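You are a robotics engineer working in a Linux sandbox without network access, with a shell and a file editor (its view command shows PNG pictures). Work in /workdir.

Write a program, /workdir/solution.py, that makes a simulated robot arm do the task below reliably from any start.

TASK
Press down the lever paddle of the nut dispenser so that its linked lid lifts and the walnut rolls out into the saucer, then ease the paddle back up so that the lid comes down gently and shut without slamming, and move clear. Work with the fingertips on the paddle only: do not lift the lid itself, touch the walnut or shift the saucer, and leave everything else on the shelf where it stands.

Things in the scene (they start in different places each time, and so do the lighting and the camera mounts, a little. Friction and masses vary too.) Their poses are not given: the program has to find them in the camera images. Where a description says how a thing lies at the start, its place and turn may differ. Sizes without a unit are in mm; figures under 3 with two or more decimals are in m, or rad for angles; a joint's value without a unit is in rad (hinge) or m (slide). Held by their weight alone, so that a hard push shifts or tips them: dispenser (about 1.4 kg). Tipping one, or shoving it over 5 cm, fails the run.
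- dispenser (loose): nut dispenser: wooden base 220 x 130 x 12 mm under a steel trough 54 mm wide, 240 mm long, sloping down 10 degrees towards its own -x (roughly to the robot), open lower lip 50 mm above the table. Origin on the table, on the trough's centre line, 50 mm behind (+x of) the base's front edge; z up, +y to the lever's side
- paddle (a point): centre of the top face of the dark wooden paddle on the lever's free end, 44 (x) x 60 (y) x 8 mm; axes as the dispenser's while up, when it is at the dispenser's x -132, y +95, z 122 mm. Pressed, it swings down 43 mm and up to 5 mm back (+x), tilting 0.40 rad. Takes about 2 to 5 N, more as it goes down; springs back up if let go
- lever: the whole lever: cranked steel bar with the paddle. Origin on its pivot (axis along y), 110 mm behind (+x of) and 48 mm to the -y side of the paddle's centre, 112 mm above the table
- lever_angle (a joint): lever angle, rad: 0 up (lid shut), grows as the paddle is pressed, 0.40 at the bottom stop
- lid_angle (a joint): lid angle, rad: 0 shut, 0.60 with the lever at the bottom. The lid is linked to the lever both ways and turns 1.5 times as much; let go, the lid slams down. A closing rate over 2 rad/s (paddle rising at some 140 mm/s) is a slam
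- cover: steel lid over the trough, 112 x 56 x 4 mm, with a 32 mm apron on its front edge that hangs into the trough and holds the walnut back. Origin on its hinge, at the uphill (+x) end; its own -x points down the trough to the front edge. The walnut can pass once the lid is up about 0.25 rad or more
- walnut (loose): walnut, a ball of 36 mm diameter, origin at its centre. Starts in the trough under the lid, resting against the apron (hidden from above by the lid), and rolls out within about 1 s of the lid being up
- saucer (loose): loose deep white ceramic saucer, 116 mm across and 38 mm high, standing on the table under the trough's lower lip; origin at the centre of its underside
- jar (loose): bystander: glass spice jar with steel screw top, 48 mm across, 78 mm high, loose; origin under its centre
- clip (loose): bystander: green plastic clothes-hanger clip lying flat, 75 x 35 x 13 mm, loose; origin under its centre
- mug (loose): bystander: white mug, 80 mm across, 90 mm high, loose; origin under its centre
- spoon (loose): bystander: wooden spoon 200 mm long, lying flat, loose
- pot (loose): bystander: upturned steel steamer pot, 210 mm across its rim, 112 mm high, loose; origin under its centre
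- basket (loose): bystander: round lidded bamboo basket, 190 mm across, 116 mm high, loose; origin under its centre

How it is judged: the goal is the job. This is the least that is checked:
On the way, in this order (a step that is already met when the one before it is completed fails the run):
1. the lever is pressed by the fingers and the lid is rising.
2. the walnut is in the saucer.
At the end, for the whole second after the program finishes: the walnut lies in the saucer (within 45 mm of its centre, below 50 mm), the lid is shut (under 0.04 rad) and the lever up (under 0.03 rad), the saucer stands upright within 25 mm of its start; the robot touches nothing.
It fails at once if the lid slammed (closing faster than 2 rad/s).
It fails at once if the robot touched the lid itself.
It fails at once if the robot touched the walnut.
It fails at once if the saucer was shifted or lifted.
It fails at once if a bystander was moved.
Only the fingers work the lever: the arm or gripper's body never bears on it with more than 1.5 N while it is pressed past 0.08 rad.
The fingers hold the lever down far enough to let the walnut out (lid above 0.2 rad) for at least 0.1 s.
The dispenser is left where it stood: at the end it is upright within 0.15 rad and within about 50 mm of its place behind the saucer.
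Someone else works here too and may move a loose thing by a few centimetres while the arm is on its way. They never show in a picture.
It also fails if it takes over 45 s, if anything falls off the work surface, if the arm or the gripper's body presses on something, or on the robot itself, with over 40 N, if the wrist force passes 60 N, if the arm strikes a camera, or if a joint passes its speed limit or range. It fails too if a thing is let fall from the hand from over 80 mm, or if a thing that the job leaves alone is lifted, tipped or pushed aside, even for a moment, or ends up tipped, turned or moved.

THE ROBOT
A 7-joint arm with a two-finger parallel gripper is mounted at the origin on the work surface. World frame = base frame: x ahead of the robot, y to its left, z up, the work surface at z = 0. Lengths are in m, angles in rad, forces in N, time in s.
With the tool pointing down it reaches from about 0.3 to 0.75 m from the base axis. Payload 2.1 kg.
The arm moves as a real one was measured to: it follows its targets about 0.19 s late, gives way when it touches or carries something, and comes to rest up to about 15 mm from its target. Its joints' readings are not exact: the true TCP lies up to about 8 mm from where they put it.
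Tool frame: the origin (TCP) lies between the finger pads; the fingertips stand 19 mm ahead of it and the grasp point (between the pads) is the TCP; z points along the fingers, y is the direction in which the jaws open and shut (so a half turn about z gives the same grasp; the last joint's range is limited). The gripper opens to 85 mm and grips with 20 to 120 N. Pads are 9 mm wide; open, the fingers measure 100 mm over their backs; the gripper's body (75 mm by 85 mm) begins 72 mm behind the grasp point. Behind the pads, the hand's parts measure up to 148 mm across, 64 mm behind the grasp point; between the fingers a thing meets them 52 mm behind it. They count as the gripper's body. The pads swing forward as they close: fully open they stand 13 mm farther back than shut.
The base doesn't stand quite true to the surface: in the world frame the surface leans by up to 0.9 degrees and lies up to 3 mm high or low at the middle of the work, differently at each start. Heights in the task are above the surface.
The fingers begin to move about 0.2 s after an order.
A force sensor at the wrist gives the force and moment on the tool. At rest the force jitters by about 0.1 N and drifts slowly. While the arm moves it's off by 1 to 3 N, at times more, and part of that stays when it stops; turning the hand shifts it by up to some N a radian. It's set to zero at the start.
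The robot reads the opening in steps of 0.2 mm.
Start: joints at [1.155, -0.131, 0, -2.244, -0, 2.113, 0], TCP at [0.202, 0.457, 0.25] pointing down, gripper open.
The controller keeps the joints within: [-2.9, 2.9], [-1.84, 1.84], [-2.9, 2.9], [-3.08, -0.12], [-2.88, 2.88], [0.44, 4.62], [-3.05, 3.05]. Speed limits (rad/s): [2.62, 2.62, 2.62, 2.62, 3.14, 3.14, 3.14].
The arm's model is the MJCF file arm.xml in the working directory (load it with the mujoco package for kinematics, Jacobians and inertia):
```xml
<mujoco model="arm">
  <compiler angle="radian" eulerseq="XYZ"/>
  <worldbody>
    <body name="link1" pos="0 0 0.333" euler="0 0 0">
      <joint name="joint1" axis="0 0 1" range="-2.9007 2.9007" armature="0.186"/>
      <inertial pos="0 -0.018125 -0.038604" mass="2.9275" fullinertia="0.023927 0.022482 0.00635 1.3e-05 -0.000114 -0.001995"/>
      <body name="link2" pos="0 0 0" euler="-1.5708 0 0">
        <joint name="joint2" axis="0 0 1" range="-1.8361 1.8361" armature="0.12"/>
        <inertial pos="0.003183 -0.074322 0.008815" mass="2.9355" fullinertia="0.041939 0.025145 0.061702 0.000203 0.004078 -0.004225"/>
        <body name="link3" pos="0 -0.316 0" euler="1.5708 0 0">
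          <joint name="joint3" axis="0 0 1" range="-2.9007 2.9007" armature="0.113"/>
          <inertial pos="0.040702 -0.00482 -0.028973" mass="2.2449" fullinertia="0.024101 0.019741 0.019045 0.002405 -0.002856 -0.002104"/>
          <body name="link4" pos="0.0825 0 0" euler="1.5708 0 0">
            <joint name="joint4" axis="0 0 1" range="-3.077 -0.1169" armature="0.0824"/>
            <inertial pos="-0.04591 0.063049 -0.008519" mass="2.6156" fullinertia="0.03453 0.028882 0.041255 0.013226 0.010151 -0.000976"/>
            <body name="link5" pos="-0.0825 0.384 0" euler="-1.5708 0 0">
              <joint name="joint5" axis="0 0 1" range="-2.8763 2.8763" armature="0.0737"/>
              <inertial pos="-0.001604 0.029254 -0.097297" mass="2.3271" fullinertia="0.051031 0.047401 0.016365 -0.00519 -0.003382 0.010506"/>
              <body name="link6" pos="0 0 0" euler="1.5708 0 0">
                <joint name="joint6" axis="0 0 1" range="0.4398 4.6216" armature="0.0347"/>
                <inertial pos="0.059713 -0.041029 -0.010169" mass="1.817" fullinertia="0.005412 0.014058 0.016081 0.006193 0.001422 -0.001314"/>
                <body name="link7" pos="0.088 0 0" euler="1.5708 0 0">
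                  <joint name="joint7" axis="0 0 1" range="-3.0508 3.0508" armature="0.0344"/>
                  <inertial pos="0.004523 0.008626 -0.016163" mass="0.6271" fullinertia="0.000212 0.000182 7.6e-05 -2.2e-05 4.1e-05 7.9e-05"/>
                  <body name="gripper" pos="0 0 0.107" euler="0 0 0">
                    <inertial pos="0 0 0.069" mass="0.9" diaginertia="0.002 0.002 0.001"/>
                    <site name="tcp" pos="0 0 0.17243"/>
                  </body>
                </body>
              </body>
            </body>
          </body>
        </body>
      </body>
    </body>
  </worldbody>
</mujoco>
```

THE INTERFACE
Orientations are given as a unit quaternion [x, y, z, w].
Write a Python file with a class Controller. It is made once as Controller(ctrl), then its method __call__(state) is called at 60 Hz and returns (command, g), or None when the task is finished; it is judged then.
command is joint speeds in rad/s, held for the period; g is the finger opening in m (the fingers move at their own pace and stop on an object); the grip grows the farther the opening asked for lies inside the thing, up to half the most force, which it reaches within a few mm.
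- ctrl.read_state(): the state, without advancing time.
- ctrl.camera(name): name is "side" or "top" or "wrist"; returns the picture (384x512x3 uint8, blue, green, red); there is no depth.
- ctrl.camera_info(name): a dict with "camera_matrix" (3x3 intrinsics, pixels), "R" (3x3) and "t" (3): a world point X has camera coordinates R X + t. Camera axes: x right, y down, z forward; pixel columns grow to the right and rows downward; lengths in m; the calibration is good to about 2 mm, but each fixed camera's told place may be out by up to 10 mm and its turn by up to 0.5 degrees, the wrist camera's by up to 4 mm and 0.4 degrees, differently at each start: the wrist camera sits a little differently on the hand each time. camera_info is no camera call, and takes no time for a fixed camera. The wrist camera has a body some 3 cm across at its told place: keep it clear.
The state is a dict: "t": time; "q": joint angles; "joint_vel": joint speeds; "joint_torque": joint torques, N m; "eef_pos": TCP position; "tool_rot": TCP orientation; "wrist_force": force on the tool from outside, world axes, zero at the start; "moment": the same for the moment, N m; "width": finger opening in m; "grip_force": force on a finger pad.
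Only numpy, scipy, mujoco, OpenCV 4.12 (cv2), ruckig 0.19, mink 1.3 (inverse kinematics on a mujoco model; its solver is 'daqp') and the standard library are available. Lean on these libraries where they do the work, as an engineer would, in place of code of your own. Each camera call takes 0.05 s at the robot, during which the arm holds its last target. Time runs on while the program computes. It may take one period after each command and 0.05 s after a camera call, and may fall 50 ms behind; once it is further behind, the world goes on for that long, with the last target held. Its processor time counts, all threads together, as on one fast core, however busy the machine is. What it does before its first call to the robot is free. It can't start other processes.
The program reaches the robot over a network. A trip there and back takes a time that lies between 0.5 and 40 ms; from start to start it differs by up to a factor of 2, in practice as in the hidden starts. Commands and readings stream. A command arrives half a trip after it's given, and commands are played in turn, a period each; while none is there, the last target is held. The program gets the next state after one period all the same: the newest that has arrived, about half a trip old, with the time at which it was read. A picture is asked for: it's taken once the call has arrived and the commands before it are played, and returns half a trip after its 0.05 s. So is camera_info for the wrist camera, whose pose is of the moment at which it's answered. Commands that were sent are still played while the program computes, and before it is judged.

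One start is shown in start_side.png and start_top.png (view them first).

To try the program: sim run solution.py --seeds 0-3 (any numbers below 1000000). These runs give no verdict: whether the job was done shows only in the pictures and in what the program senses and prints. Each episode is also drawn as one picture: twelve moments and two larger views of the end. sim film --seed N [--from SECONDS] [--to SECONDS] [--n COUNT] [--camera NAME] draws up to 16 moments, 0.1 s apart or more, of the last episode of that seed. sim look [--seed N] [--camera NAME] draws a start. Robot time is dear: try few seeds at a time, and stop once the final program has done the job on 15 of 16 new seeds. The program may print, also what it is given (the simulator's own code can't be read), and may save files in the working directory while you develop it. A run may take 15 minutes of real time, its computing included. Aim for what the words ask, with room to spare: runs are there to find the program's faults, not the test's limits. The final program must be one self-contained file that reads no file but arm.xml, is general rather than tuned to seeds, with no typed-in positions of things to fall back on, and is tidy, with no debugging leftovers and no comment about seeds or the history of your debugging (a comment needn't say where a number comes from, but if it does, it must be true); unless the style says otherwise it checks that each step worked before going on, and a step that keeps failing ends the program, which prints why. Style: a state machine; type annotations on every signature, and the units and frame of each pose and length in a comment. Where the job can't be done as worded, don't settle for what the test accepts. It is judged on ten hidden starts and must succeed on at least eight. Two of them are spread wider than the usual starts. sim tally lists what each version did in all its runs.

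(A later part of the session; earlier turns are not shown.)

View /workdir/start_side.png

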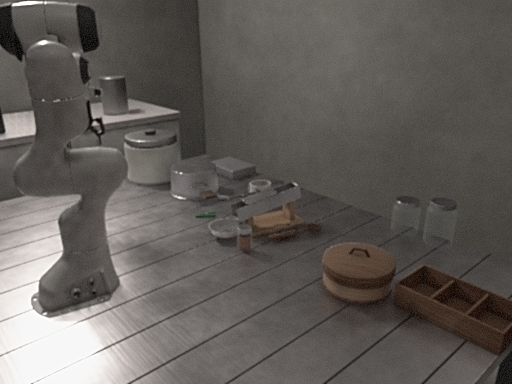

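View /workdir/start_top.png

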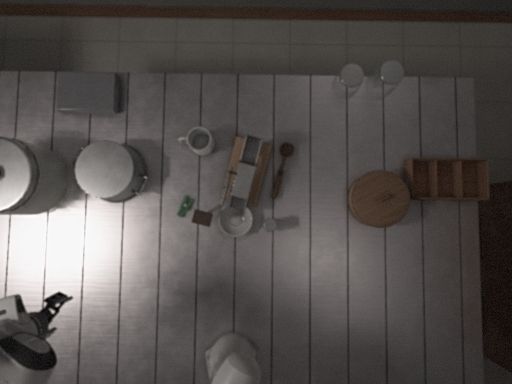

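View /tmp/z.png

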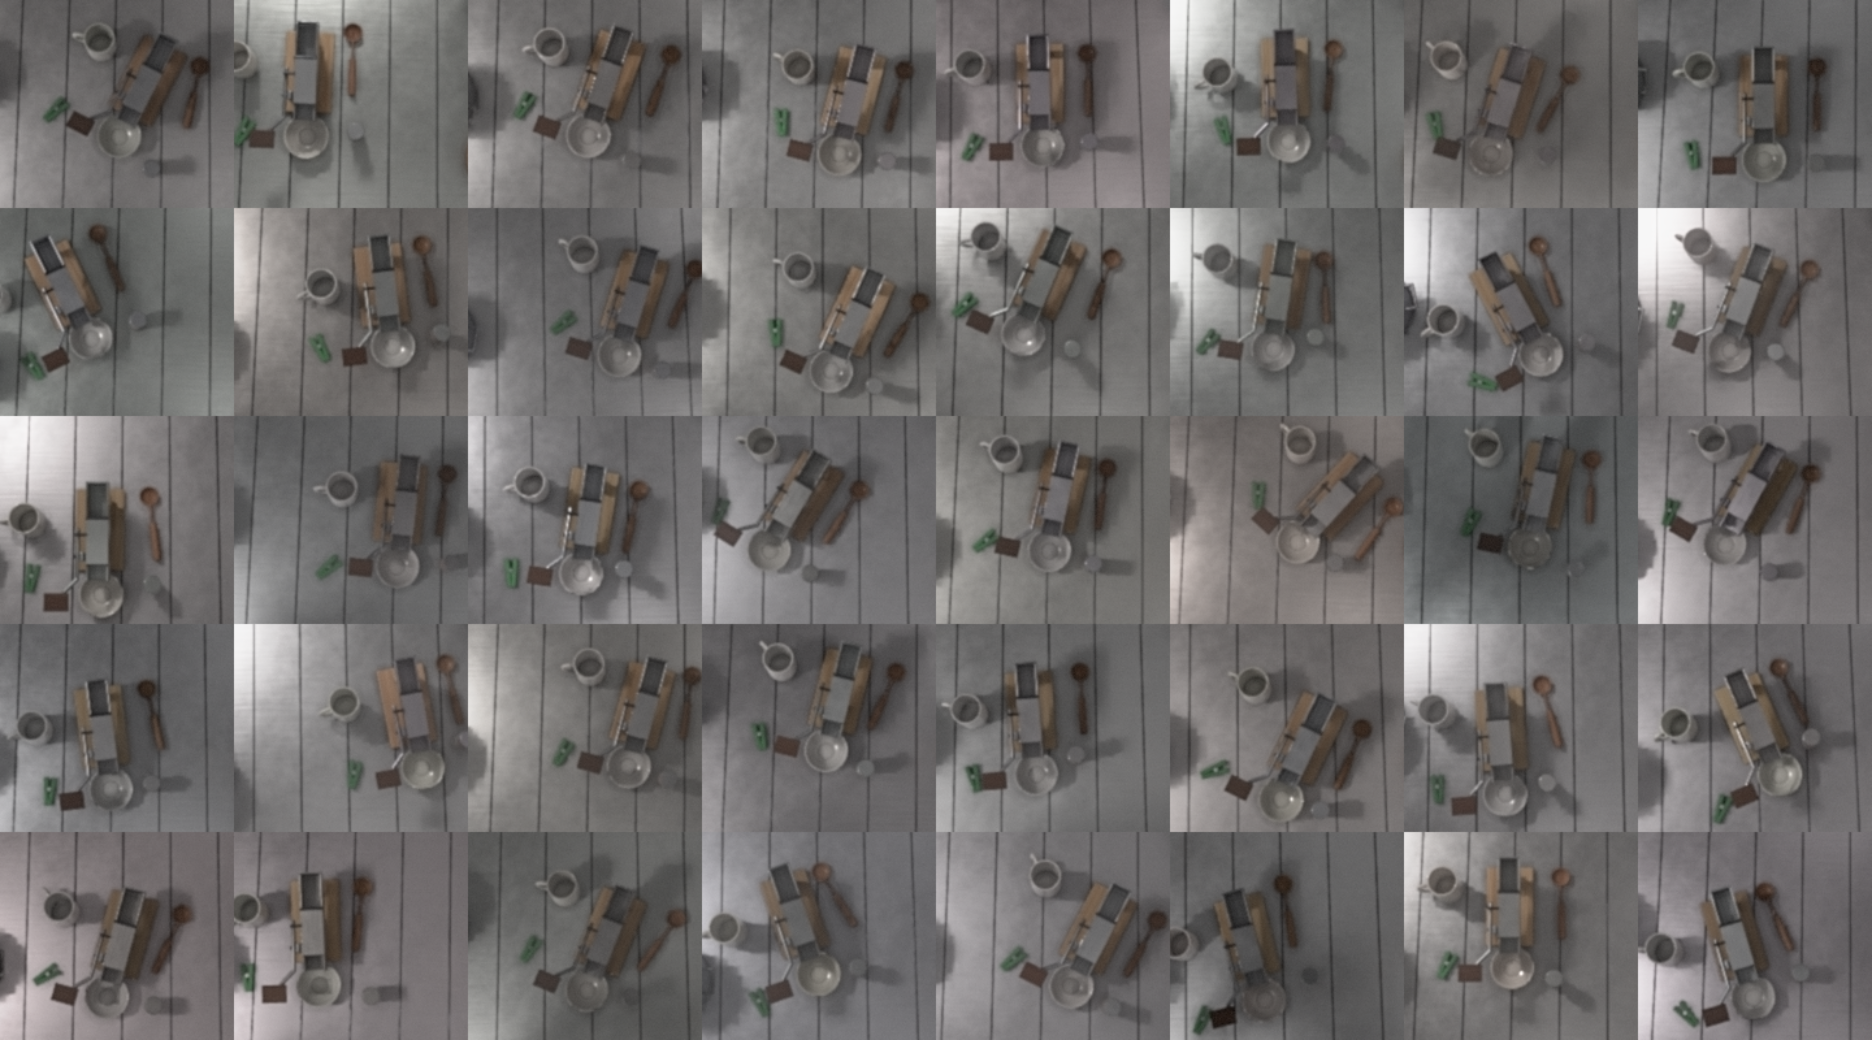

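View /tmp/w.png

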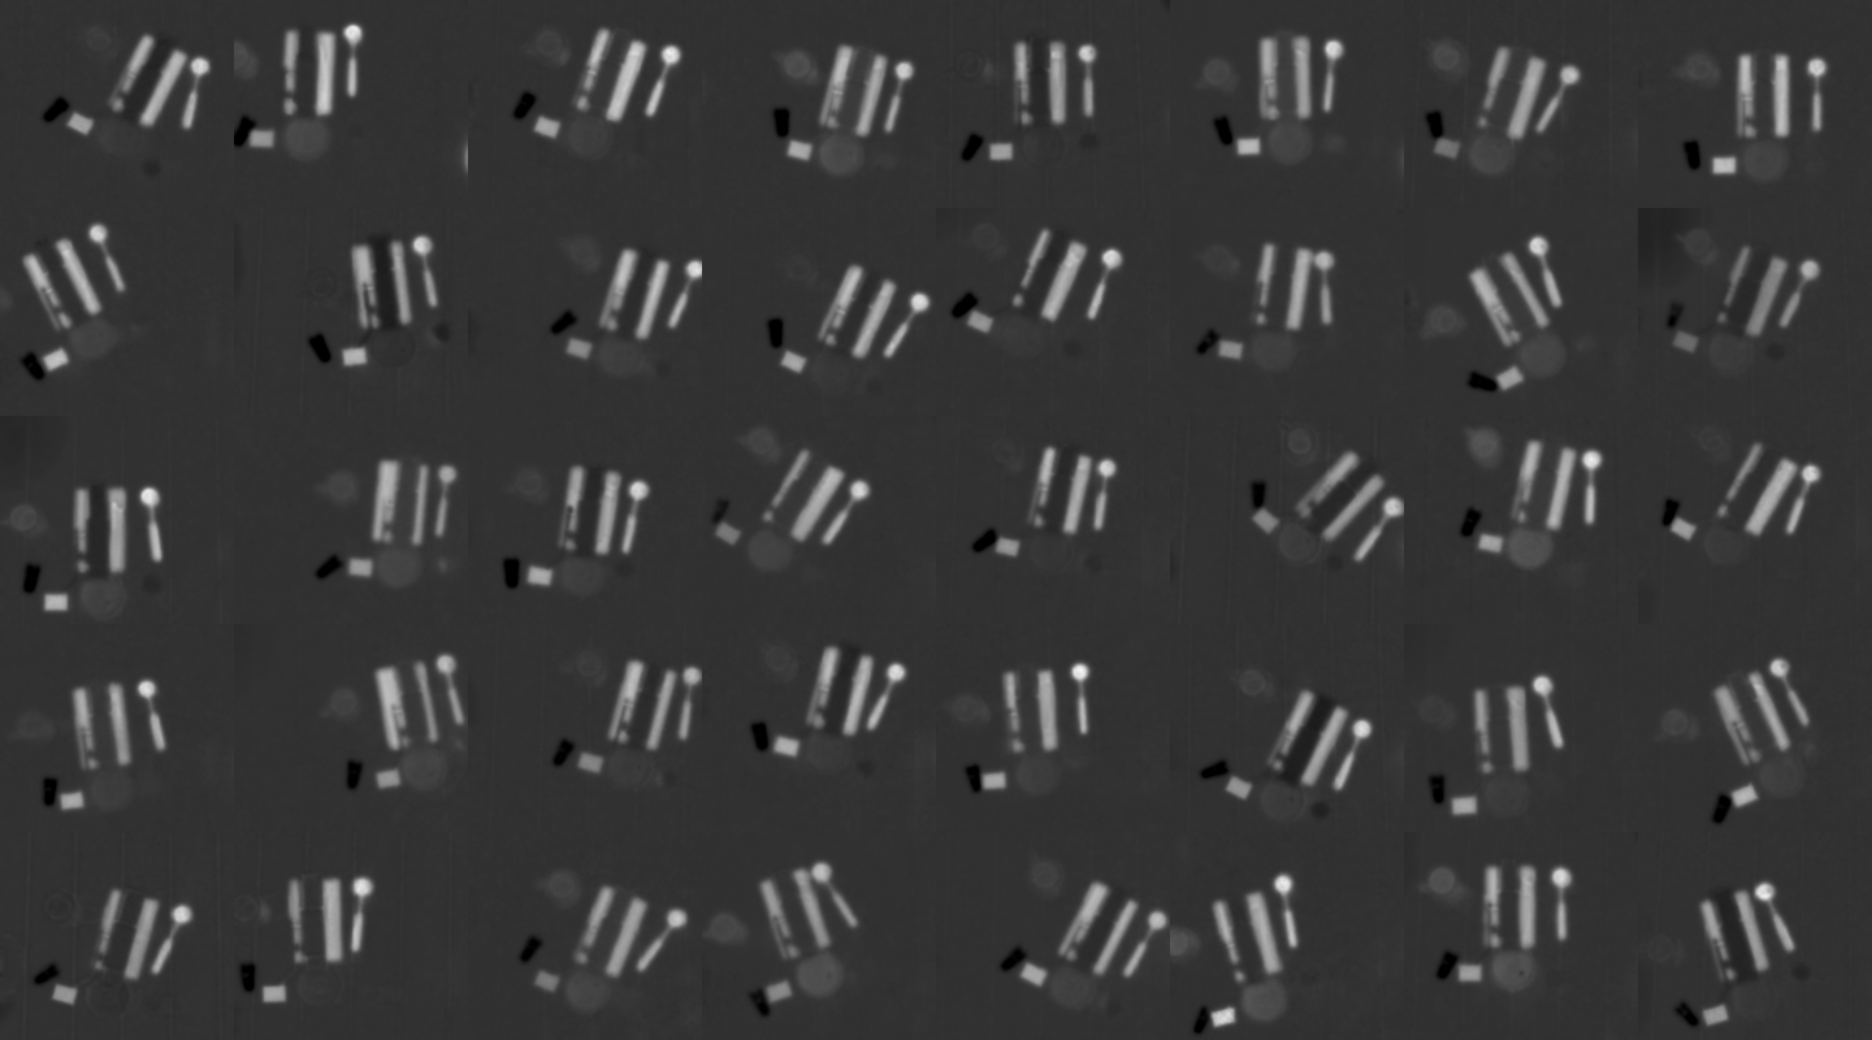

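```bash
cd /workdir; cat > dev/parts.py <<'E'
from __future__ import annotations
from collections import deque
from dataclasses import dataclass
from typing import Any
import cv2, mink, mujoco, numpy as np
from ruckig import InputParameter, OutputParameter, Result, Ruckig
from scipy.spatial.transform import Rotation
cv2.setNumThreads(1)
Array=np.ndarray
DT=1/60
PADDLE_CENTRE=np.array([-0.132,0.095,0.122])
@dataclass
class View:
    image: Array; K: Array; R: Array; t: Array
    def project(self, points):
        h=(points@self.R.T+self.t)@self.K.T
        return h[...,:2]/h[...,2:]
def warmth(image):
    f=np.log(cv2.GaussianBlur(image.astype(np.float32),(0,0),0.8)+8)
    w=f[...,2]-0.5*(f[...,0]+f[...,1]); return w-np.median(w)
def rz(a): return Rotation.from_euler('z',a).as_matrix()
def grid(x0,x1,y0,y1,z,nx,ny):
    return np.array([[x,y,z] for x in np.linspace(x0,x1,nx) for y in np.linspace(y0,y1,ny)])
def sample(img,px):
    p=px.reshape(-1,px.shape[-2],2).astype(np.float32)
    return cv2.remap(img,p,None,cv2.INTER_LINEAR,borderMode=cv2.BORDER_REPLICATE).reshape(px.shape[:-1])
def find_top(view):
    w=np.clip(warmth(view.image),0,0.3)
    cell=0.004
    xs=np.arange(0.25,0.8,cell); ys=np.arange(-0.5,0.5,cell)
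    P=np.stack([*np.meshgrid(xs,ys,indexing='ij'),np.full((len(xs),len(ys)),0.122)],-1)
    plan=sample(w,view.project(P))
    blob=cv2.blur(plan,(9,9))*1.0; big=cv2.blur(plan,(25,25))
    c=blob-(big*625-cv2.blur(plan,(17,17))*289)/(625-289)
    peaks=np.argwhere((c==cv2.dilate(c,np.ones((9,9))))&(c>0.03))
    yaws=np.radians(np.arange(-90,91,2.))
    Rs=Rotation.from_euler('z',yaws[:,None]).as_matrix()
    off=PADDLE_CENTRE*[1,1,0]
    ins=grid(-.015,.015,-.022,.022,.122,4,5)
    ring=np.vstack([grid(-.032,.032,-.02,.02,.122,2,5),grid(-.015,.015,-.04,.04,.122,4,2)])
    L=grid(-.04,.16,.047,.058,.012,12,2)-off; Rr=L.copy(); Rr[:,1]=-(L[:,1]+off[1])-off[1]
    out=np.vstack([grid(-.04,.16,-.078,.078,0.,12,2),grid(-.03,.15,0,0,.11,12,1)])-off
    best=[]
    for i,j in peaks:
        m=lambda pts: sample(w,view.project(np.einsum('aij,nj->ani',Rs,pts)+[xs[i],ys[j],0])).mean(1)
        pad=m(ins)-m(ring); base=(m(L)+m(Rr))/2-m(out)
        s=np.sqrt(np.clip(pad,0,None)*np.clip(base,0,None))
        k=s.argmax(); best.append((s[k],xs[i],ys[j],yaws[k],pad[k],base[k]))
    return sorted(best,reverse=True)
class Arm:
    def __init__(s):
        s.model=mujoco.MjModel.from_xml_path('arm.xml'); s.cfg=mink.Configuration(s.model)
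        s.task=mink.FrameTask('tcp','site',position_cost=1.,orientation_cost=0.5,lm_damping=1e-3)
        s.post=mink.PostureTask(s.model,cost=np.array([0,0,1,0,0,0,0])*0.02)
        s.limits=[mink.ConfigurationLimit(s.model),mink.VelocityLimit(s.model,{f'joint{i+1}':1.5 for i in range(7)})]
        s.otg=Ruckig(4,DT); s.inp=InputParameter(4); s.out=OutputParameter(4)
    def start(s,st):
        s.cfg.update(st['q']); s.post.set_target(st['q'])
        R=Rotation.from_quat(st['tool_rot']).as_matrix()
        s.inp.current_position=[*st['eef_pos'],np.arctan2(R[1,0],R[0,0])]
        s.hist=deque([np.array(st['eef_pos'])]*13,maxlen=13); s.bias=np.zeros(3); s.gain=0
    def go(s,p,yaw,v):
        s.inp.target_position=[*p,yaw]; s.inp.max_velocity=[v]*3+[1.2]; s.inp.max_acceleration=[max(2*v,.15)]*3+[2.5]; s.inp.max_jerk=[max(10*v,1)]*3+[12]; s.done=False
    def step(s,st):
        s.done=s.otg.update(s.inp,s.out)==Result.Finished; s.out.pass_to_input(s.inp)
        r=np.array(s.out.new_position); s.hist.append(r[:3]); s.ref=r
        s.bias+=s.gain*DT*(s.hist[0]-st['eef_pos'])
        R=rz(r[3])@np.diag([1.,-1,-1])
        s.task.set_target(mink.SE3.from_rotation_and_translation(mink.SO3.from_matrix(R),r[:3]+s.bias))
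        v=mink.solve_ik(s.cfg,[s.task,s.post],DT,'daqp',damping=1e-6,limits=s.limits)
        s.cfg.integrate_inplace(v,DT); return v
E
cat > dev/t_top.py <<'E'
import sys,glob,pickle,time; sys.path.insert(0,'dev')
from parts import *
d=pickle.load(open(sorted(glob.glob('dev/probe_*.pkl'))[0],'rb'))['top'][1]
for s in range(40):
    v=View(cv2.imread(f'dev/top/{s}.png'),*[np.array(d[k]) for k in('camera_matrix','R','t')])
    t=time.time();b=find_top(v);print(s,np.round(b[0],3),np.round(b[1][:4],3),len(b),round(time.time()-t,3))
E
python dev/t_top.py
```

```text
0 [ 0.176  0.55   0.068 -0.454  0.177  0.174] [ 0.072  0.578 -0.104  0.035] 12 0.018
1 [0.173 0.51  0.192 0.    0.159 0.189] [0.093 0.606 0.044 0.454] 14 0.018
2 [ 0.191  0.542  0.072 -0.314  0.179  0.203] [ 0.094  0.59  -0.096 -0.035] 10 0.013
3 [ 0.182  0.486  0.024 -0.209  0.185  0.178] [ 0.067  0.682 -0.228 -1.571] 12 0.016
4 [0.159 0.482 0.1   0.07  0.171 0.147] [ 0.067  0.582 -0.032  0.454] 12 0.015
5 [0.177 0.494 0.072 0.07  0.199 0.157] [ 0.07   0.582  0.024 -0.14 ] 12 0.016
6 [ 0.123  0.49   0.156 -0.279  0.098  0.155] [ 0.071  0.546 -0.012  0.07 ] 15 0.017
7 [0.204 0.45  0.052 0.035 0.217 0.192] [ 0.078  0.554 -0.084  0.314] 13 0.016
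8 [0.191 0.482 0.124 0.524 0.212 0.171] [0.089 0.574 0.112 0.279] 11 0.014
9 [ 0.178  0.49  -0.032  0.14   0.205  0.155] [ 0.064  0.582 -0.06   0.419] 12 0.016
10 [ 0.16   0.51  -0.008 -0.279  0.134  0.192] [ 0.079  0.578 -0.076 -0.489] 11 0.014
11 [ 0.179  0.478  0.04  -0.384  0.174  0.184] [ 0.071  0.522 -0.128 -0.105] 10 0.014
12 [ 0.158  0.57   0.156 -0.384  0.15   0.167] [ 0.082  0.61  -0.02   0.   ] 12 0.015
13 [ 0.143  0.506  0.112 -0.105  0.137  0.149] [ 0.052  0.59  -0.04   0.838] 14 0.018
14 [0.168 0.438 0.004 0.524 0.168 0.167] [0.073 0.538 0.008 0.314] 10 0.013
15 [ 0.096  0.522  0.144 -0.314  0.087  0.106] [ 0.059  0.586 -0.396 -1.047] 10 0.015
16 [0.176 0.398 0.12  0.035 0.204 0.152] [ 0.08   0.506 -0.02   0.384] 11 0.014
17 [ 0.157  0.486 -0.044 -0.07   0.154  0.16 ] [ 0.074  0.67  -0.452 -1.466] 12 0.016
18 [ 0.168  0.462  0.088 -0.105  0.181  0.156] [ 0.067  0.678 -0.424 -1.326] 14 0.016
19 [ 0.126  0.562  0.2   -0.489  0.102  0.155] [ 0.07   0.586  0.016 -0.035] 10 0.015
20 [ 0.151  0.53   0.088 -0.175  0.148  0.155] [ 0.06   0.598 -0.064  0.279] 12 0.015
21 [ 0.134  0.594  0.032 -0.663  0.128  0.139] [ 0.089  0.634 -0.276 -1.326] 14 0.019
22 [ 0.162  0.542  0.056 -0.209  0.155  0.171] [ 0.065  0.61  -0.104  0.244] 13 0.016
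23 [ 0.161  0.574  0.152 -0.489  0.165  0.156] [ 0.073  0.598 -0.028  0.   ] 11 0.016
24 [0.159 0.422 0.084 0.175 0.176 0.143] [ 0.064  0.538 -0.036  0.524] 12 0.014
25 [ 0.155  0.478 -0.112  0.209  0.145  0.167] [ 0.068  0.582 -0.124  0.419] 11 0.015
26 [ 0.144  0.514 -0.036 -0.209  0.127  0.163] [ 0.071  0.734 -0.136 -1.117] 10 0.012
27 [ 0.179  0.55   0.056 -0.209  0.19   0.17 ] [ 0.074  0.738 -0.204 -1.501] 11 0.015
28 [0.157 0.47  0.116 0.105 0.173 0.143] [ 0.071  0.678 -0.456 -1.431] 12 0.014
29 [ 0.161  0.454  0.092 -0.419  0.156  0.165] [ 0.07   0.598 -0.204 -1.571] 14 0.017
30 [0.163 0.41  0.112 0.105 0.183 0.146] [ 0.072  0.526 -0.02   0.489] 14 0.016
31 [0.175 0.434 0.004 0.419 0.2   0.152] [ 0.058  0.61  -0.428 -1.187] 11 0.015
32 [ 0.147  0.454  0.1   -0.244  0.154  0.14 ] [ 0.066  0.522 -0.06   0.07 ] 11 0.014
33 [0.17  0.458 0.16  0.07  0.18  0.159] [0.081 0.566 0.024 0.454] 11 0.015
34 [ 0.122  0.486  0.068 -0.349  0.099  0.152] [ 0.064  0.646 -0.24  -1.326] 11 0.014
35 [0.131 0.462 0.076 0.349 0.131 0.132] [ 0.054  0.534 -0.388 -1.292] 12 0.016
36 [ 0.178  0.506  0.024 -0.419  0.185  0.171] [ 0.088  0.642 -0.272 -1.396] 11 0.015
37 [0.199 0.402 0.128 0.279 0.232 0.17 ] [0.077 0.538 0.02  0.628] 13 0.017
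38 [0.159 0.506 0.1   0.035 0.163 0.154] [ 0.076  0.586  0.048 -0.175] 15 0.017
39 [0.152 0.406 0.072 0.314 0.161 0.144] [ 0.06   0.646  0.092 -0.663] 13 0.017
```

```bash
cd /workdir; cat > dev/exp1.py <<'E'
import pickle,time
E
cat dev/parts.py > dev/exp1.py; cat >> dev/exp1.py <<'E'
import pickle,time
class Controller:
    def __init__(s,c): s.c=c; s.arm=Arm(); s.g=None; s.log=[]; s.pics=[]
    def look(s,n,tag):
        im=s.c.camera(n); i=s.c.camera_info(n)
        v=(im,*[np.array(i[k]) for k in('camera_matrix','R','t')]); s.pics.append((n,tag,v,s.st)); return View(*v)
    def move(s,p,yaw,v,wait):
        s.arm.go(p,yaw,v)
        while not s.arm.done:
            yield
            if s.st['wrist_force'][2]>9: s.arm.go(s.st['eef_pos']+[0,0,0.002],yaw,v)
        for _ in range(int(wait*60)): yield
    def run(s):
        s.arm.start(s.st)
        _,x,y,yaw,*_=find_top(s.look('top','start'))[0]; print(x,y,yaw)
        P=np.array([x,y,.122+.019])
        yield from s.move(P+[0,0,.11],yaw,.3,1.0)
        s.arm.gain=2
        yield from s.move(P+[0,0,.11],yaw,.3,1.5)
        s.look('wrist','hover');s.look('top','hover')
        for dz,v in((.05,.06),(.02,.04),(-.01,.025),(-.03,.025)):
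            yield from s.move(P+[0,0,dz],yaw,v,1.0); s.look('wrist',dz)
        yield from s.move(P+[0,0,dz],yaw,v,1.0); s.look('wrist',dz);s.look('top',dz);s.look('side',dz)
        yield from s.move(P+[0,0,.02],yaw,.02,.5); s.look('wrist','up')
        yield from s.move(P+[0,0,.11],yaw,.1,.5); s.look('wrist','end')
    def __call__(s,st):
        s.st=st
        if s.g is None: s.g=s.run()
        try: next(s.g)
        except StopIteration:
            pickle.dump((s.log,s.pics),open(f'dev/exp_{time.time_ns()}.pkl','wb')); return None
        v=s.arm.step(st); s.log.append((st,s.arm.ref.copy(),s.arm.bias.copy(),s.arm.cfg.q))
        return v,0.0
E
sim run dev/exp1.py --seeds 0; python -c "import matplotlib; print(matplotlib.__version__)"
```

```text
seed 0: ran (22.39 s, 0.05 s of it while the program computed)
  peaks (forces smoothed over 0.04 s; joint_speed as a share of its limit): {'wrist_N': 3.82, 'joint_speed': 0.33}
  printed:
    0.5500000000000003 0.07200000000000051 -0.4188790204786391
seed 0 drawn, picture: /workdir/pics/film_3_0.png
1 run
Traceback (most recent call last):
  File "<string>", line 1, in <module>
    import matplotlib; print(matplotlib.__version__)
    ^^^^^^^^^^^^^^^^^
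ModuleNotFoundError: No module named 'matplotlib'
```

```bash
cd /workdir; cat > dev/show.py <<'E'
import pickle,glob,numpy as np,cv2
from scipy.spatial.transform import Rotation as Ro
np.set_printoptions(precision=1,suppress=True,linewidth=200)
log,pics=pickle.load(open(sorted(glob.glob('dev/exp_*.pkl'))[-1],'rb'))
for st,r,b,q in log[::12]:
    R=Ro.from_quat(st['tool_rot']).as_matrix()
    print('%.2f'%st['t'],r[:3]*1e3,'err',(st['eef_pos']-r[:3])*1e3,'bias',b*1e3,'F',st['wrist_force'],'tilt',np.degrees(R[:2,2]),'%.1f'%np.degrees(np.arctan2(R[1,0],R[0,0])-r[3]),'%.3f'%st['width'])
im=[p[2][0] for p in pics]; im+=[im[0]*0]*(12-len(im))
cv2.imwrite('/tmp/z.png',np.vstack([np.hstack(im[i*4:i*4+4]) for i in range(3)]))
E
python dev/show.py
```

View /tmp/z.png

View /workdir/pics/film_3_0.png

```text
0.00 [201.8 457.1 250. ] err [-0.  0. -0.] bias [0. 0. 0.] F [0. 0. 0.] tilt [-0. -0.] 0.0 0.085
0.26 [206.9 452.1 250.1] err [-5.1  5.1 -0.1] bias [0. 0. 0.] F [-0.1  0.2  0. ] tilt [-0. -0.] 1.2 0.085
0.46 [232.9 426.1 250.2] err [-26.5  28.1  -1.2] bias [0. 0. 0.] F [-0.9  0.7  0.3] tilt [-0.1 -0.2] 6.5 0.058
0.66 [279.2 377.1 250.3] err [-45.9  56.2  -4.8] bias [0. 0. 0.] F [-1.4  1.7 -0.1] tilt [-0.3 -0.6] 12.4 0.028
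0.86 [329.7 318.5 250.4] err [-46.2  67.6  -5.4] bias [0. 0. 0.] F [ 1.2 -1.4 -0.2] tilt [-0.6 -0.7] 15.2 0.000
1.06 [380.1 259.7 250.5] err [-42.9  63.8  -3.7] bias [0. 0. 0.] F [ 1.   0.7 -0. ] tilt [-0.6 -0.4] 15.6 0.000
1.26 [430.6 200.8 250.6] err [-46.1  59.7  -2.5] bias [0. 0. 0.] F [ 1.  -0.4 -0.5] tilt [-0.6 -0.2] 15.6 0.000
1.46 [481.1 142.6 250.7] err [-55.7  54.5  -1.6] bias [0. 0. 0.] F [ 1.3 -1.8 -1.2] tilt [-0.3  0. ] 15.5 0.000
1.66 [524.9  97.1 250.8] err [-55.5  41.6   1.2] bias [0. 0. 0.] F [ 2.3 -2.3  1.2] tilt [0.2 0.2] 12.9 0.000
1.86 [546.9  75.1 250.9] err [-34.3  17.4   1. ] bias [0. 0. 0.] F [ 3.3 -4.4 -0.2] tilt [0.7 0.2] 7.3 0.000
2.06 [550.  72. 251.] err [-9.9 -2.1 -3.1] bias [0. 0. 0.] F [ 2.6 -3.1  0.1] tilt [0.8 0.1] 2.5 0.000
2.26 [550.  72. 251.] err [-1.5 -3.7 -5.5] bias [0. 0. 0.] F [ 2.  -2.3  0. ] tilt [0.8 0.1] 1.1 0.000
2.46 [550.  72. 251.] err [-0.8 -1.6 -4.7] bias [0. 0. 0.] F [ 1.8 -2.3 -0.2] tilt [0.8 0.1] 0.9 0.000
2.66 [550.  72. 251.] err [-0.7 -1.5 -4.3] bias [0. 0. 0.] F [ 1.7 -2.4 -0. ] tilt [0.8 0.1] 0.8 0.000
2.86 [550.  72. 251.] err [-0.7 -1.5 -4.3] bias [0. 0. 0.] F [ 1.6 -2.3 -0. ] tilt [0.8 0.1] 0.8 0.000
3.06 [550.  72. 251.] err [-0.7 -1.5 -4.3] bias [0.  0.  0.1] F [ 1.6 -2.6 -0.3] tilt [0.8 0.1] 0.8 0.000
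3.26 [550.  72. 251.] err [-0.7 -1.5 -4.2] bias [0.3 0.6 1.9] F [ 1.8 -2.3 -0.2] tilt [0.8 0.1] 0.8 0.000
3.46 [550.  72. 251.] err [-0.3 -1.4 -2.9] bias [0.5 1.2 3.3] F [ 1.6 -2.3  0.1] tilt [0.8 0.1] 0.8 0.000
3.66 [550.  72. 251.] err [ 0.1 -0.9 -1.5] bias [0.6 1.7 4.1] F [ 1.5 -2.6 -0.3] tilt [0.8 0.1] 0.8 0.000
3.86 [550.  72. 251.] err [ 0.3 -0.5 -0.6] bias [0.5 2.  4.5] F [ 1.6 -2.5 -0. ] tilt [0.8 0.1] 0.8 0.000
4.06 [550.  72. 251.] err [ 0.3 -0.3 -0.3] bias [0.4 2.1 4.7] F [ 1.6 -2.4 -0. ] tilt [0.7 0.1] 0.8 0.000
4.26 [550.  72. 251.] err [ 0.3 -0.2 -0.3] bias [0.2 2.2 4.8] F [ 1.8 -2.6 -0.2] tilt [0.7 0.1] 0.8 0.000
4.46 [550.  72. 251.] err [ 0.2 -0.1 -0.2] bias [0.1 2.3 4.9] F [ 1.6 -2.4 -0.1] tilt [0.7 0.1] 0.8 0.000
4.78 [550.   72.  250.8] err [ 0.2 -0.1 -0. ] bias [0.  2.3 5. ] F [ 1.5 -2.6 -0.1] tilt [0.7 0.1] 0.8 0.000
4.97 [550.   72.  247.1] err [ 0.2 -0.1  3.7] bias [-0.   2.3  5.1] F [ 1.6 -2.5 -0.4] tilt [0.7 0.1] 0.8 0.000
5.17 [550.   72.  237.5] err [ 0.1 -0.  12.6] bias [-0.1  2.4  4.5] F [ 1.3 -3.   0. ] tilt [0.6 0.1] 0.8 0.000
5.38 [550.   72.  225.5] err [-1.1 -0.2 18.1] bias [0.  2.4 2.5] F [ 1.6 -2.1  0.3] tilt [-0. -0.] 0.8 0.000
5.58 [550.   72.  213.5] err [-1.4 -0.3 16.7] bias [0.6 2.5 0.2] F [ 1.4 -2.3  0.4] tilt [-0.5 -0.1] 0.8 0.000
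5.78 [550.   72.  201.7] err [-0.9 -0.2 13.2] bias [ 1.1  2.6 -0.9] F [ 1.8 -3.   0.3] tilt [-0.6 -0.1] 0.8 0.000
5.97 [550.   72.  193.4] err [-0.4 -0.2  8.1] bias [ 1.3  2.7 -1.1] F [ 1.9 -2.7  0.3] tilt [-0.6 -0.1] 0.8 0.000
6.17 [550.  72. 191.] err [-0.2 -0.1  1.6] bias [ 1.5  2.7 -0.9] F [ 1.5 -2.5  0.3] tilt [-0.7 -0.1] 0.8 0.000
6.38 [550.  72. 191.] err [ 0.1 -0.1 -1.1] bias [ 1.5  2.8 -0.4] F [ 2.  -2.2 -0.4] tilt [-0.7 -0.1] 0.8 0.000
6.58 [550.  72. 191.] err [ 0.2 -0.  -1. ] bias [ 1.4  2.8 -0. ] F [ 1.7 -2.4 -0.1] tilt [-0.6 -0.1] 0.8 0.000
6.78 [550.  72. 191.] err [ 0.2  0.  -1. ] bias [1.3 2.8 0.4] F [ 1.7 -2.5  0.1] tilt [-0.6 -0.1] 0.8 0.000
6.97 [550.  72. 191.] err [ 0.2  0.  -1. ] bias [1.2 2.8 0.8] F [ 1.7 -2.3  0. ] tilt [-0.6 -0.1] 0.8 0.000
7.17 [550.  72. 191.] err [ 0.2  0.  -1. ] bias [1.1 2.8 1.2] F [ 1.5 -2.1 -0.2] tilt [-0.6 -0.1] 0.8 0.000
7.43 [550.   72.  190.4] err [ 0.2  0.  -0.5] bias [1.  2.8 1.6] F [ 1.8 -2.4  0.1] tilt [-0.6 -0.1] 0.8 0.000
7.63 [550.   72.  185.3] err [0.2 0.  4.7] bias [0.9 2.8 2. ] F [ 1.7 -2.4  0.2] tilt [-0.6 -0.1] 0.8 0.000
7.83 [550.   72.  177.3] err [ 0.2  0.  11.1] bias [0.8 2.8 1.4] F [ 1.7 -2.2  0.5] tilt [-0.6 -0.1] 0.8 0.000
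8.03 [550.   72.  169.3] err [-0.5 -0.1 11.7] bias [ 0.9  2.8 -0.1] F [ 1.5 -2.8 -0.1] tilt [-0.5 -0.1] 0.8 0.000
8.23 [550.   72.  162.6] err [-0.7 -0.1  8.1] bias [ 1.1  2.8 -1.1] F [ 1.6 -2.3  0.6] tilt [-0.6 -0.1] 0.8 0.000
8.43 [550.  72. 161.] err [-0.5 -0.1  1.3] bias [ 1.4  2.9 -1.3] F [ 1.2 -2.8 -0.1] tilt [-0.6 -0.1] 0.8 0.000
8.63 [550.  72. 161.] err [-0.1 -0.1 -1.5] bias [ 1.5  2.9 -0.9] F [ 1.8 -2.6 -0.5] tilt [-0.7 -0.1] 0.8 0.000
8.83 [550.  72. 161.] err [ 0.  -0.  -1.5] bias [ 1.5  2.9 -0.2] F [ 1.6 -2.5  0.1] tilt [-0.6 -0.1] 0.8 0.000
9.03 [550.  72. 161.] err [ 0.  -0.  -1.5] bias [1.5 2.9 0.4] F [ 1.8 -2.4  0.2] tilt [-0.6 -0.1] 0.8 0.000
9.23 [550.  72. 161.] err [ 0.   0.  -1.5] bias [1.5 2.9 1. ] F [ 1.6 -2.4 -0. ] tilt [-0.6 -0.1] 0.8 0.000
9.43 [550.  72. 161.] err [ 0.   0.  -1.5] bias [1.4 2.9 1.6] F [ 1.8 -2.6  0. ] tilt [-0.6 -0.1] 0.8 0.000
9.70 [550.  72. 160.] err [ 0.  -0.  -0.5] bias [1.4 2.9 2.2] F [ 1.6 -2.5  0.1] tilt [-0.6 -0.1] 0.8 0.000
9.90 [550.   72.  155.4] err [0.  0.  4.1] bias [1.4 2.9 2.7] F [ 1.6 -2.3 -0.1] tilt [-0.6 -0.1] 0.8 0.000
10.10 [550.   72.  150.4] err [0.3 0.  8.7] bias [1.4 2.9 1.9] F [ 1.8 -2.5  0.3] tilt [-0.6 -0.1] 0.8 0.000
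10.30 [550.   72.  145.4] err [0.2 0.  9.1] bias [1.3 2.9 0.2] F [ 1.8 -2.8  0.5] tilt [-0.5 -0.1] 0.8 0.000
10.50 [550.   72.  140.4] err [-0.1 -0.   6.9] bias [ 1.3  2.9 -0.9] F [ 1.1 -2.1  2.3] tilt [-0.6 -0.1] 0.8 0.000
10.70 [550.   72.  135.4] err [-0.4  0.2  7.9] bias [ 1.4  2.8 -1.8] F [ 1.4 -2.5  2.6] tilt [-0.6 -0.1] 0.8 -0.000
10.90 [550.   72.  131.4] err [-0.5  0.3  7.3] bias [ 1.5  2.7 -3.1] F [ 1.2 -2.3  2.5] tilt [-0.5 -0.1] 0.8 -0.000
11.10 [550.  72. 131.] err [-0.4  0.4  2.3] bias [ 1.7  2.6 -4.2] F [ 0.9 -2.8  2. ] tilt [-0.5 -0.1] 0.8 -0.000
11.30 [550.  72. 131.] err [-0.2  0.4 -0.2] bias [ 1.8  2.4 -4.4] F [ 0.7 -2.6  2.3] tilt [-0.6 -0.1] 0.8 -0.000
11.50 [550.  72. 131.] err [-0.2  0.4 -0.4] bias [ 1.9  2.2 -4.3] F [ 0.5 -2.3  2.1] tilt [-0.6 -0.1] 0.8 -0.000
11.70 [550.  72. 131.] err [-0.1  0.4 -0.4] bias [ 2.   2.1 -4.1] F [ 0.5 -2.5  2. ] tilt [-0.6 -0.1] 0.8 -0.000
11.90 [550.  72. 131.] err [-0.1  0.4 -0.4] bias [ 2.   1.9 -4. ] F [ 0.7 -2.4  2. ] tilt [-0.6 -0.1] 0.8 -0.000
12.17 [550.  72. 131.] err [-0.1  0.4 -0.4] bias [ 2.1  1.7 -3.8] F [ 0.6 -2.4  2.1] tilt [-0.6 -0.1] 0.8 -0.000
12.37 [550.   72.  128.7] err [-0.1  0.4  2. ] bias [ 2.1  1.6 -3.7] F [ 0.9 -2.4  2.2] tilt [-0.6 -0.1] 0.8 -0.000
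12.57 [550.   72.  123.7] err [-0.1  0.4  6.1] bias [ 2.2  1.4 -3.8] F [ 0.7 -1.9  2.4] tilt [-0.6 -0.1] 0.8 -0.000
12.77 [550.   72.  118.7] err [0.2 0.4 7.1] bias [ 2.2  1.2 -4.6] F [ 0.8 -3.   2.8] tilt [-0.5 -0.1] 0.8 -0.000
12.97 [550.   72.  113.7] err [0.8 0.2 6.3] bias [ 2.   1.1 -5.2] F [ 1.6 -3.3  3.3] tilt [-0.4 -0.1] 0.8 -0.000
13.17 [550.  72. 111.] err [ 1.6 -0.1  3.6] bias [ 1.5  1.1 -5.7] F [ 1.5 -3.   3.2] tilt [-0.3 -0.1] 0.7 -0.000
13.37 [550.  72. 111.] err [ 2.3 -0.4  0.4] bias [ 0.6  1.2 -6. ] F [ 1.7 -3.2  2.9] tilt [-0.2 -0.1] 0.7 -0.000
13.57 [550.  72. 111.] err [ 2.3 -0.4 -0.1] bias [-0.3  1.4 -6. ] F [ 1.5 -3.3  3. ] tilt [-0.2 -0.1] 0.7 -0.000
13.77 [550.  72. 111.] err [ 2.3 -0.4 -0.4] bias [-1.2  1.5 -5.9] F [ 1.9 -3.5  3.4] tilt [-0.1 -0.1] 0.7 -0.000
13.97 [550.  72. 111.] err [ 2.3 -0.4 -0.6] bias [-2.1  1.7 -5.7] F [ 2.  -3.8  3.4] tilt [-0.1 -0.1] 0.7 -0.000
14.17 [550.  72. 111.] err [ 2.3 -0.4 -0.8] bias [-3.1  1.8 -5.4] F [ 2.3 -3.5  3.4] tilt [-0.  -0.1] 0.7 -0.000
14.43 [550.  72. 111.] err [ 2.4 -0.4 -1. ] bias [-4.  2. -5.] F [ 2.6 -4.2  2.9] tilt [ 0.  -0.1] 0.7 -0.000
14.63 [550.  72. 111.] err [ 2.3 -0.4 -1.2] bias [-5.   2.1 -4.6] F [ 2.6 -4.3  3.3] tilt [ 0.  -0.1] 0.7 -0.000
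14.83 [550.  72. 111.] err [ 2.3 -0.4 -1.3] bias [-5.9  2.3 -4.1] F [ 2.5 -3.9  3.3] tilt [ 0.1 -0.1] 0.7 -0.000
15.03 [550.  72. 111.] err [ 2.3 -0.4 -1.5] bias [-6.8  2.4 -3.5] F [ 3.  -3.9  3.5] tilt [ 0.1 -0.1] 0.7 -0.000
15.23 [550.  72. 111.] err [ 2.3 -0.4 -1.5] bias [-7.7  2.6 -2.9] F [ 3.2 -3.9  3.3] tilt [ 0.1 -0.1] 0.7 -0.000
15.61 [550.   72.  111.3] err [ 2.  -0.4 -1. ] bias [-8.6  2.8 -2.4] F [ 3.1 -3.   3.2] tilt [ 0.2 -0. ] 0.7 -0.000
15.81 [550.   72.  114.5] err [ 1.9 -0.4 -3.7] bias [-9.3  2.9 -2.2] F [ 3.3 -3.1  3.1] tilt [ 0.2 -0. ] 0.7 -0.000
16.01 [550.   72.  118.5] err [ 1.5 -0.2 -5.8] bias [-10.    3.   -1.8] F [ 2.5 -2.7  3.2] tilt [ 0.4 -0. ] 0.7 -0.000
16.21 [550.   72.  122.5] err [ 0.9  0.1 -6.7] bias [-10.5   3.   -0.8] F [ 2.  -3.2  2.3] tilt [0.6 0. ] 0.7 -0.000
16.41 [550.   72.  126.5] err [ 0.3  0.3 -7. ] bias [-10.7   3.    0.3] F [ 1.4 -3.1  2.6] tilt [0.8 0.1] 0.7 -0.000
16.61 [550.   72.  130.5] err [-0.4  0.5 -6.2] bias [-10.7   2.8   1.4] F [ 2.  -2.5  2. ] tilt [0.9 0.1] 0.7 -0.000
16.81 [550.   72.  134.5] err [-0.9  0.6 -5.3] bias [-10.4   2.6   2. ] F [ 2.  -2.1  2.2] tilt [0.9 0.1] 0.7 -0.000
17.01 [550.   72.  138.5] err [-1.2  0.6 -4.7] bias [-10.    2.3   2.4] F [ 2.6 -2.7  2.1] tilt [1.  0.1] 0.7 -0.000
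17.21 [550.   72.  142.5] err [-1.3  0.6 -4.6] bias [-9.5  2.1  2.7] F [ 2.9 -2.6  1.6] tilt [1.1 0.1] 0.7 -0.000
17.41 [550.   72.  146.5] err [-1.3  0.6 -4.8] bias [-9.   1.8  2.9] F [ 3.4 -3.4  1.4] tilt [1.3 0.1] 0.7 -0.000
17.61 [550.   72.  150.5] err [-1.5  0.6 -4.9] bias [-8.4  1.6  3.3] F [ 3.1 -2.7  1.3] tilt [1.3 0.1] 0.7 -0.000
17.81 [550.   72.  154.5] err [-2.8  0.4 -5.8] bias [-7.7  1.4  3.7] F [ 1.6 -2.5 -0. ] tilt [1.  0.1] 0.7 0.000
18.01 [550.   72.  158.5] err [-5.   0.1 -8.7] bias [-6.   1.3  5.1] F [ 1.5 -2.3 -0.1] tilt [0.6 0.1] 0.8 0.000
18.21 [550.  72. 161.] err [-3.9  0.3 -6.4] bias [-4.1  1.2  7. ] F [ 1.1 -2.6 -0.5] tilt [0.5 0. ] 0.8 0.000
18.41 [550.  72. 161.] err [-2.   0.5 -1.1] bias [-3.   1.1  7.9] F [ 1.6 -2.6  0.4] tilt [0.6 0.1] 0.8 0.000
18.61 [550.  72. 161.] err [-1.1  0.7  0.5] bias [-2.5  0.8  7.9] F [ 1.5 -2.5  0.1] tilt [0.6 0.1] 0.8 0.000
18.88 [550.  72. 161.] err [-1.   0.7  0.8] bias [-2.1  0.5  7.7] F [ 1.5 -2.5 -0.1] tilt [0.6 0.1] 0.8 0.000
19.07 [550.   72.  163.1] err [-0.9  0.7 -1.3] bias [-1.7  0.3  7.4] F [ 1.7 -2.7 -0.1] tilt [0.6 0.1] 0.8 0.000
19.27 [550.   72.  172.4] err [-0.5  0.7 -9.5] bias [-1.4 -0.   7.2] F [ 1.2 -2.4 -0.3] tilt [0.6 0.1] 0.8 0.000
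19.48 [550.   72.  189.4] err [  0.7   0.9 -19.8] bias [-1.5 -0.4  7.8] F [ 1.3 -2.6 -0.9] tilt [0.5 0. ] 0.8 0.000
19.68 [550.   72.  209.3] err [  1.7   0.8 -23.1] bias [-2.  -0.7  9.2] F [ 1.6 -2.2 -1.1] tilt [0.4 0. ] 0.7 0.000
19.88 [550.   72.  228.9] err [  1.6   0.5 -20.1] bias [-2.7 -0.9  9.9] F [ 0.8 -3.3 -0.8] tilt [0.5 0.1] 0.7 0.000
20.07 [550.   72.  243.6] err [  0.7   0.3 -13.2] bias [-3.1 -1.1  9.6] F [ 2.1 -2.3 -0.4] tilt [0.6 0.1] 0.7 0.000
20.27 [550.   72.  250.2] err [-0.1  0.1 -4.4] bias [-3.2 -1.1  8.8] F [ 2.  -3.   0.2] tilt [0.6 0.1] 0.7 0.000
20.48 [550.  72. 251.] err [-0.4  0.   1.2] bias [-3.1 -1.2  7.9] F [ 1.8 -2.4  0.3] tilt [0.6 0.1] 0.7 0.000
20.68 [550.  72. 251.] err [-0.6 -0.   1.5] bias [-2.9 -1.2  7.3] F [ 2.  -2.4 -0.3] tilt [0.6 0.1] 0.7 0.000
20.88 [550.  72. 251.] err [-0.6 -0.1  1.5] bias [-2.7 -1.1  6.7] F [ 2.  -2.6 -0. ] tilt [0.6 0.1] 0.7 0.000
```

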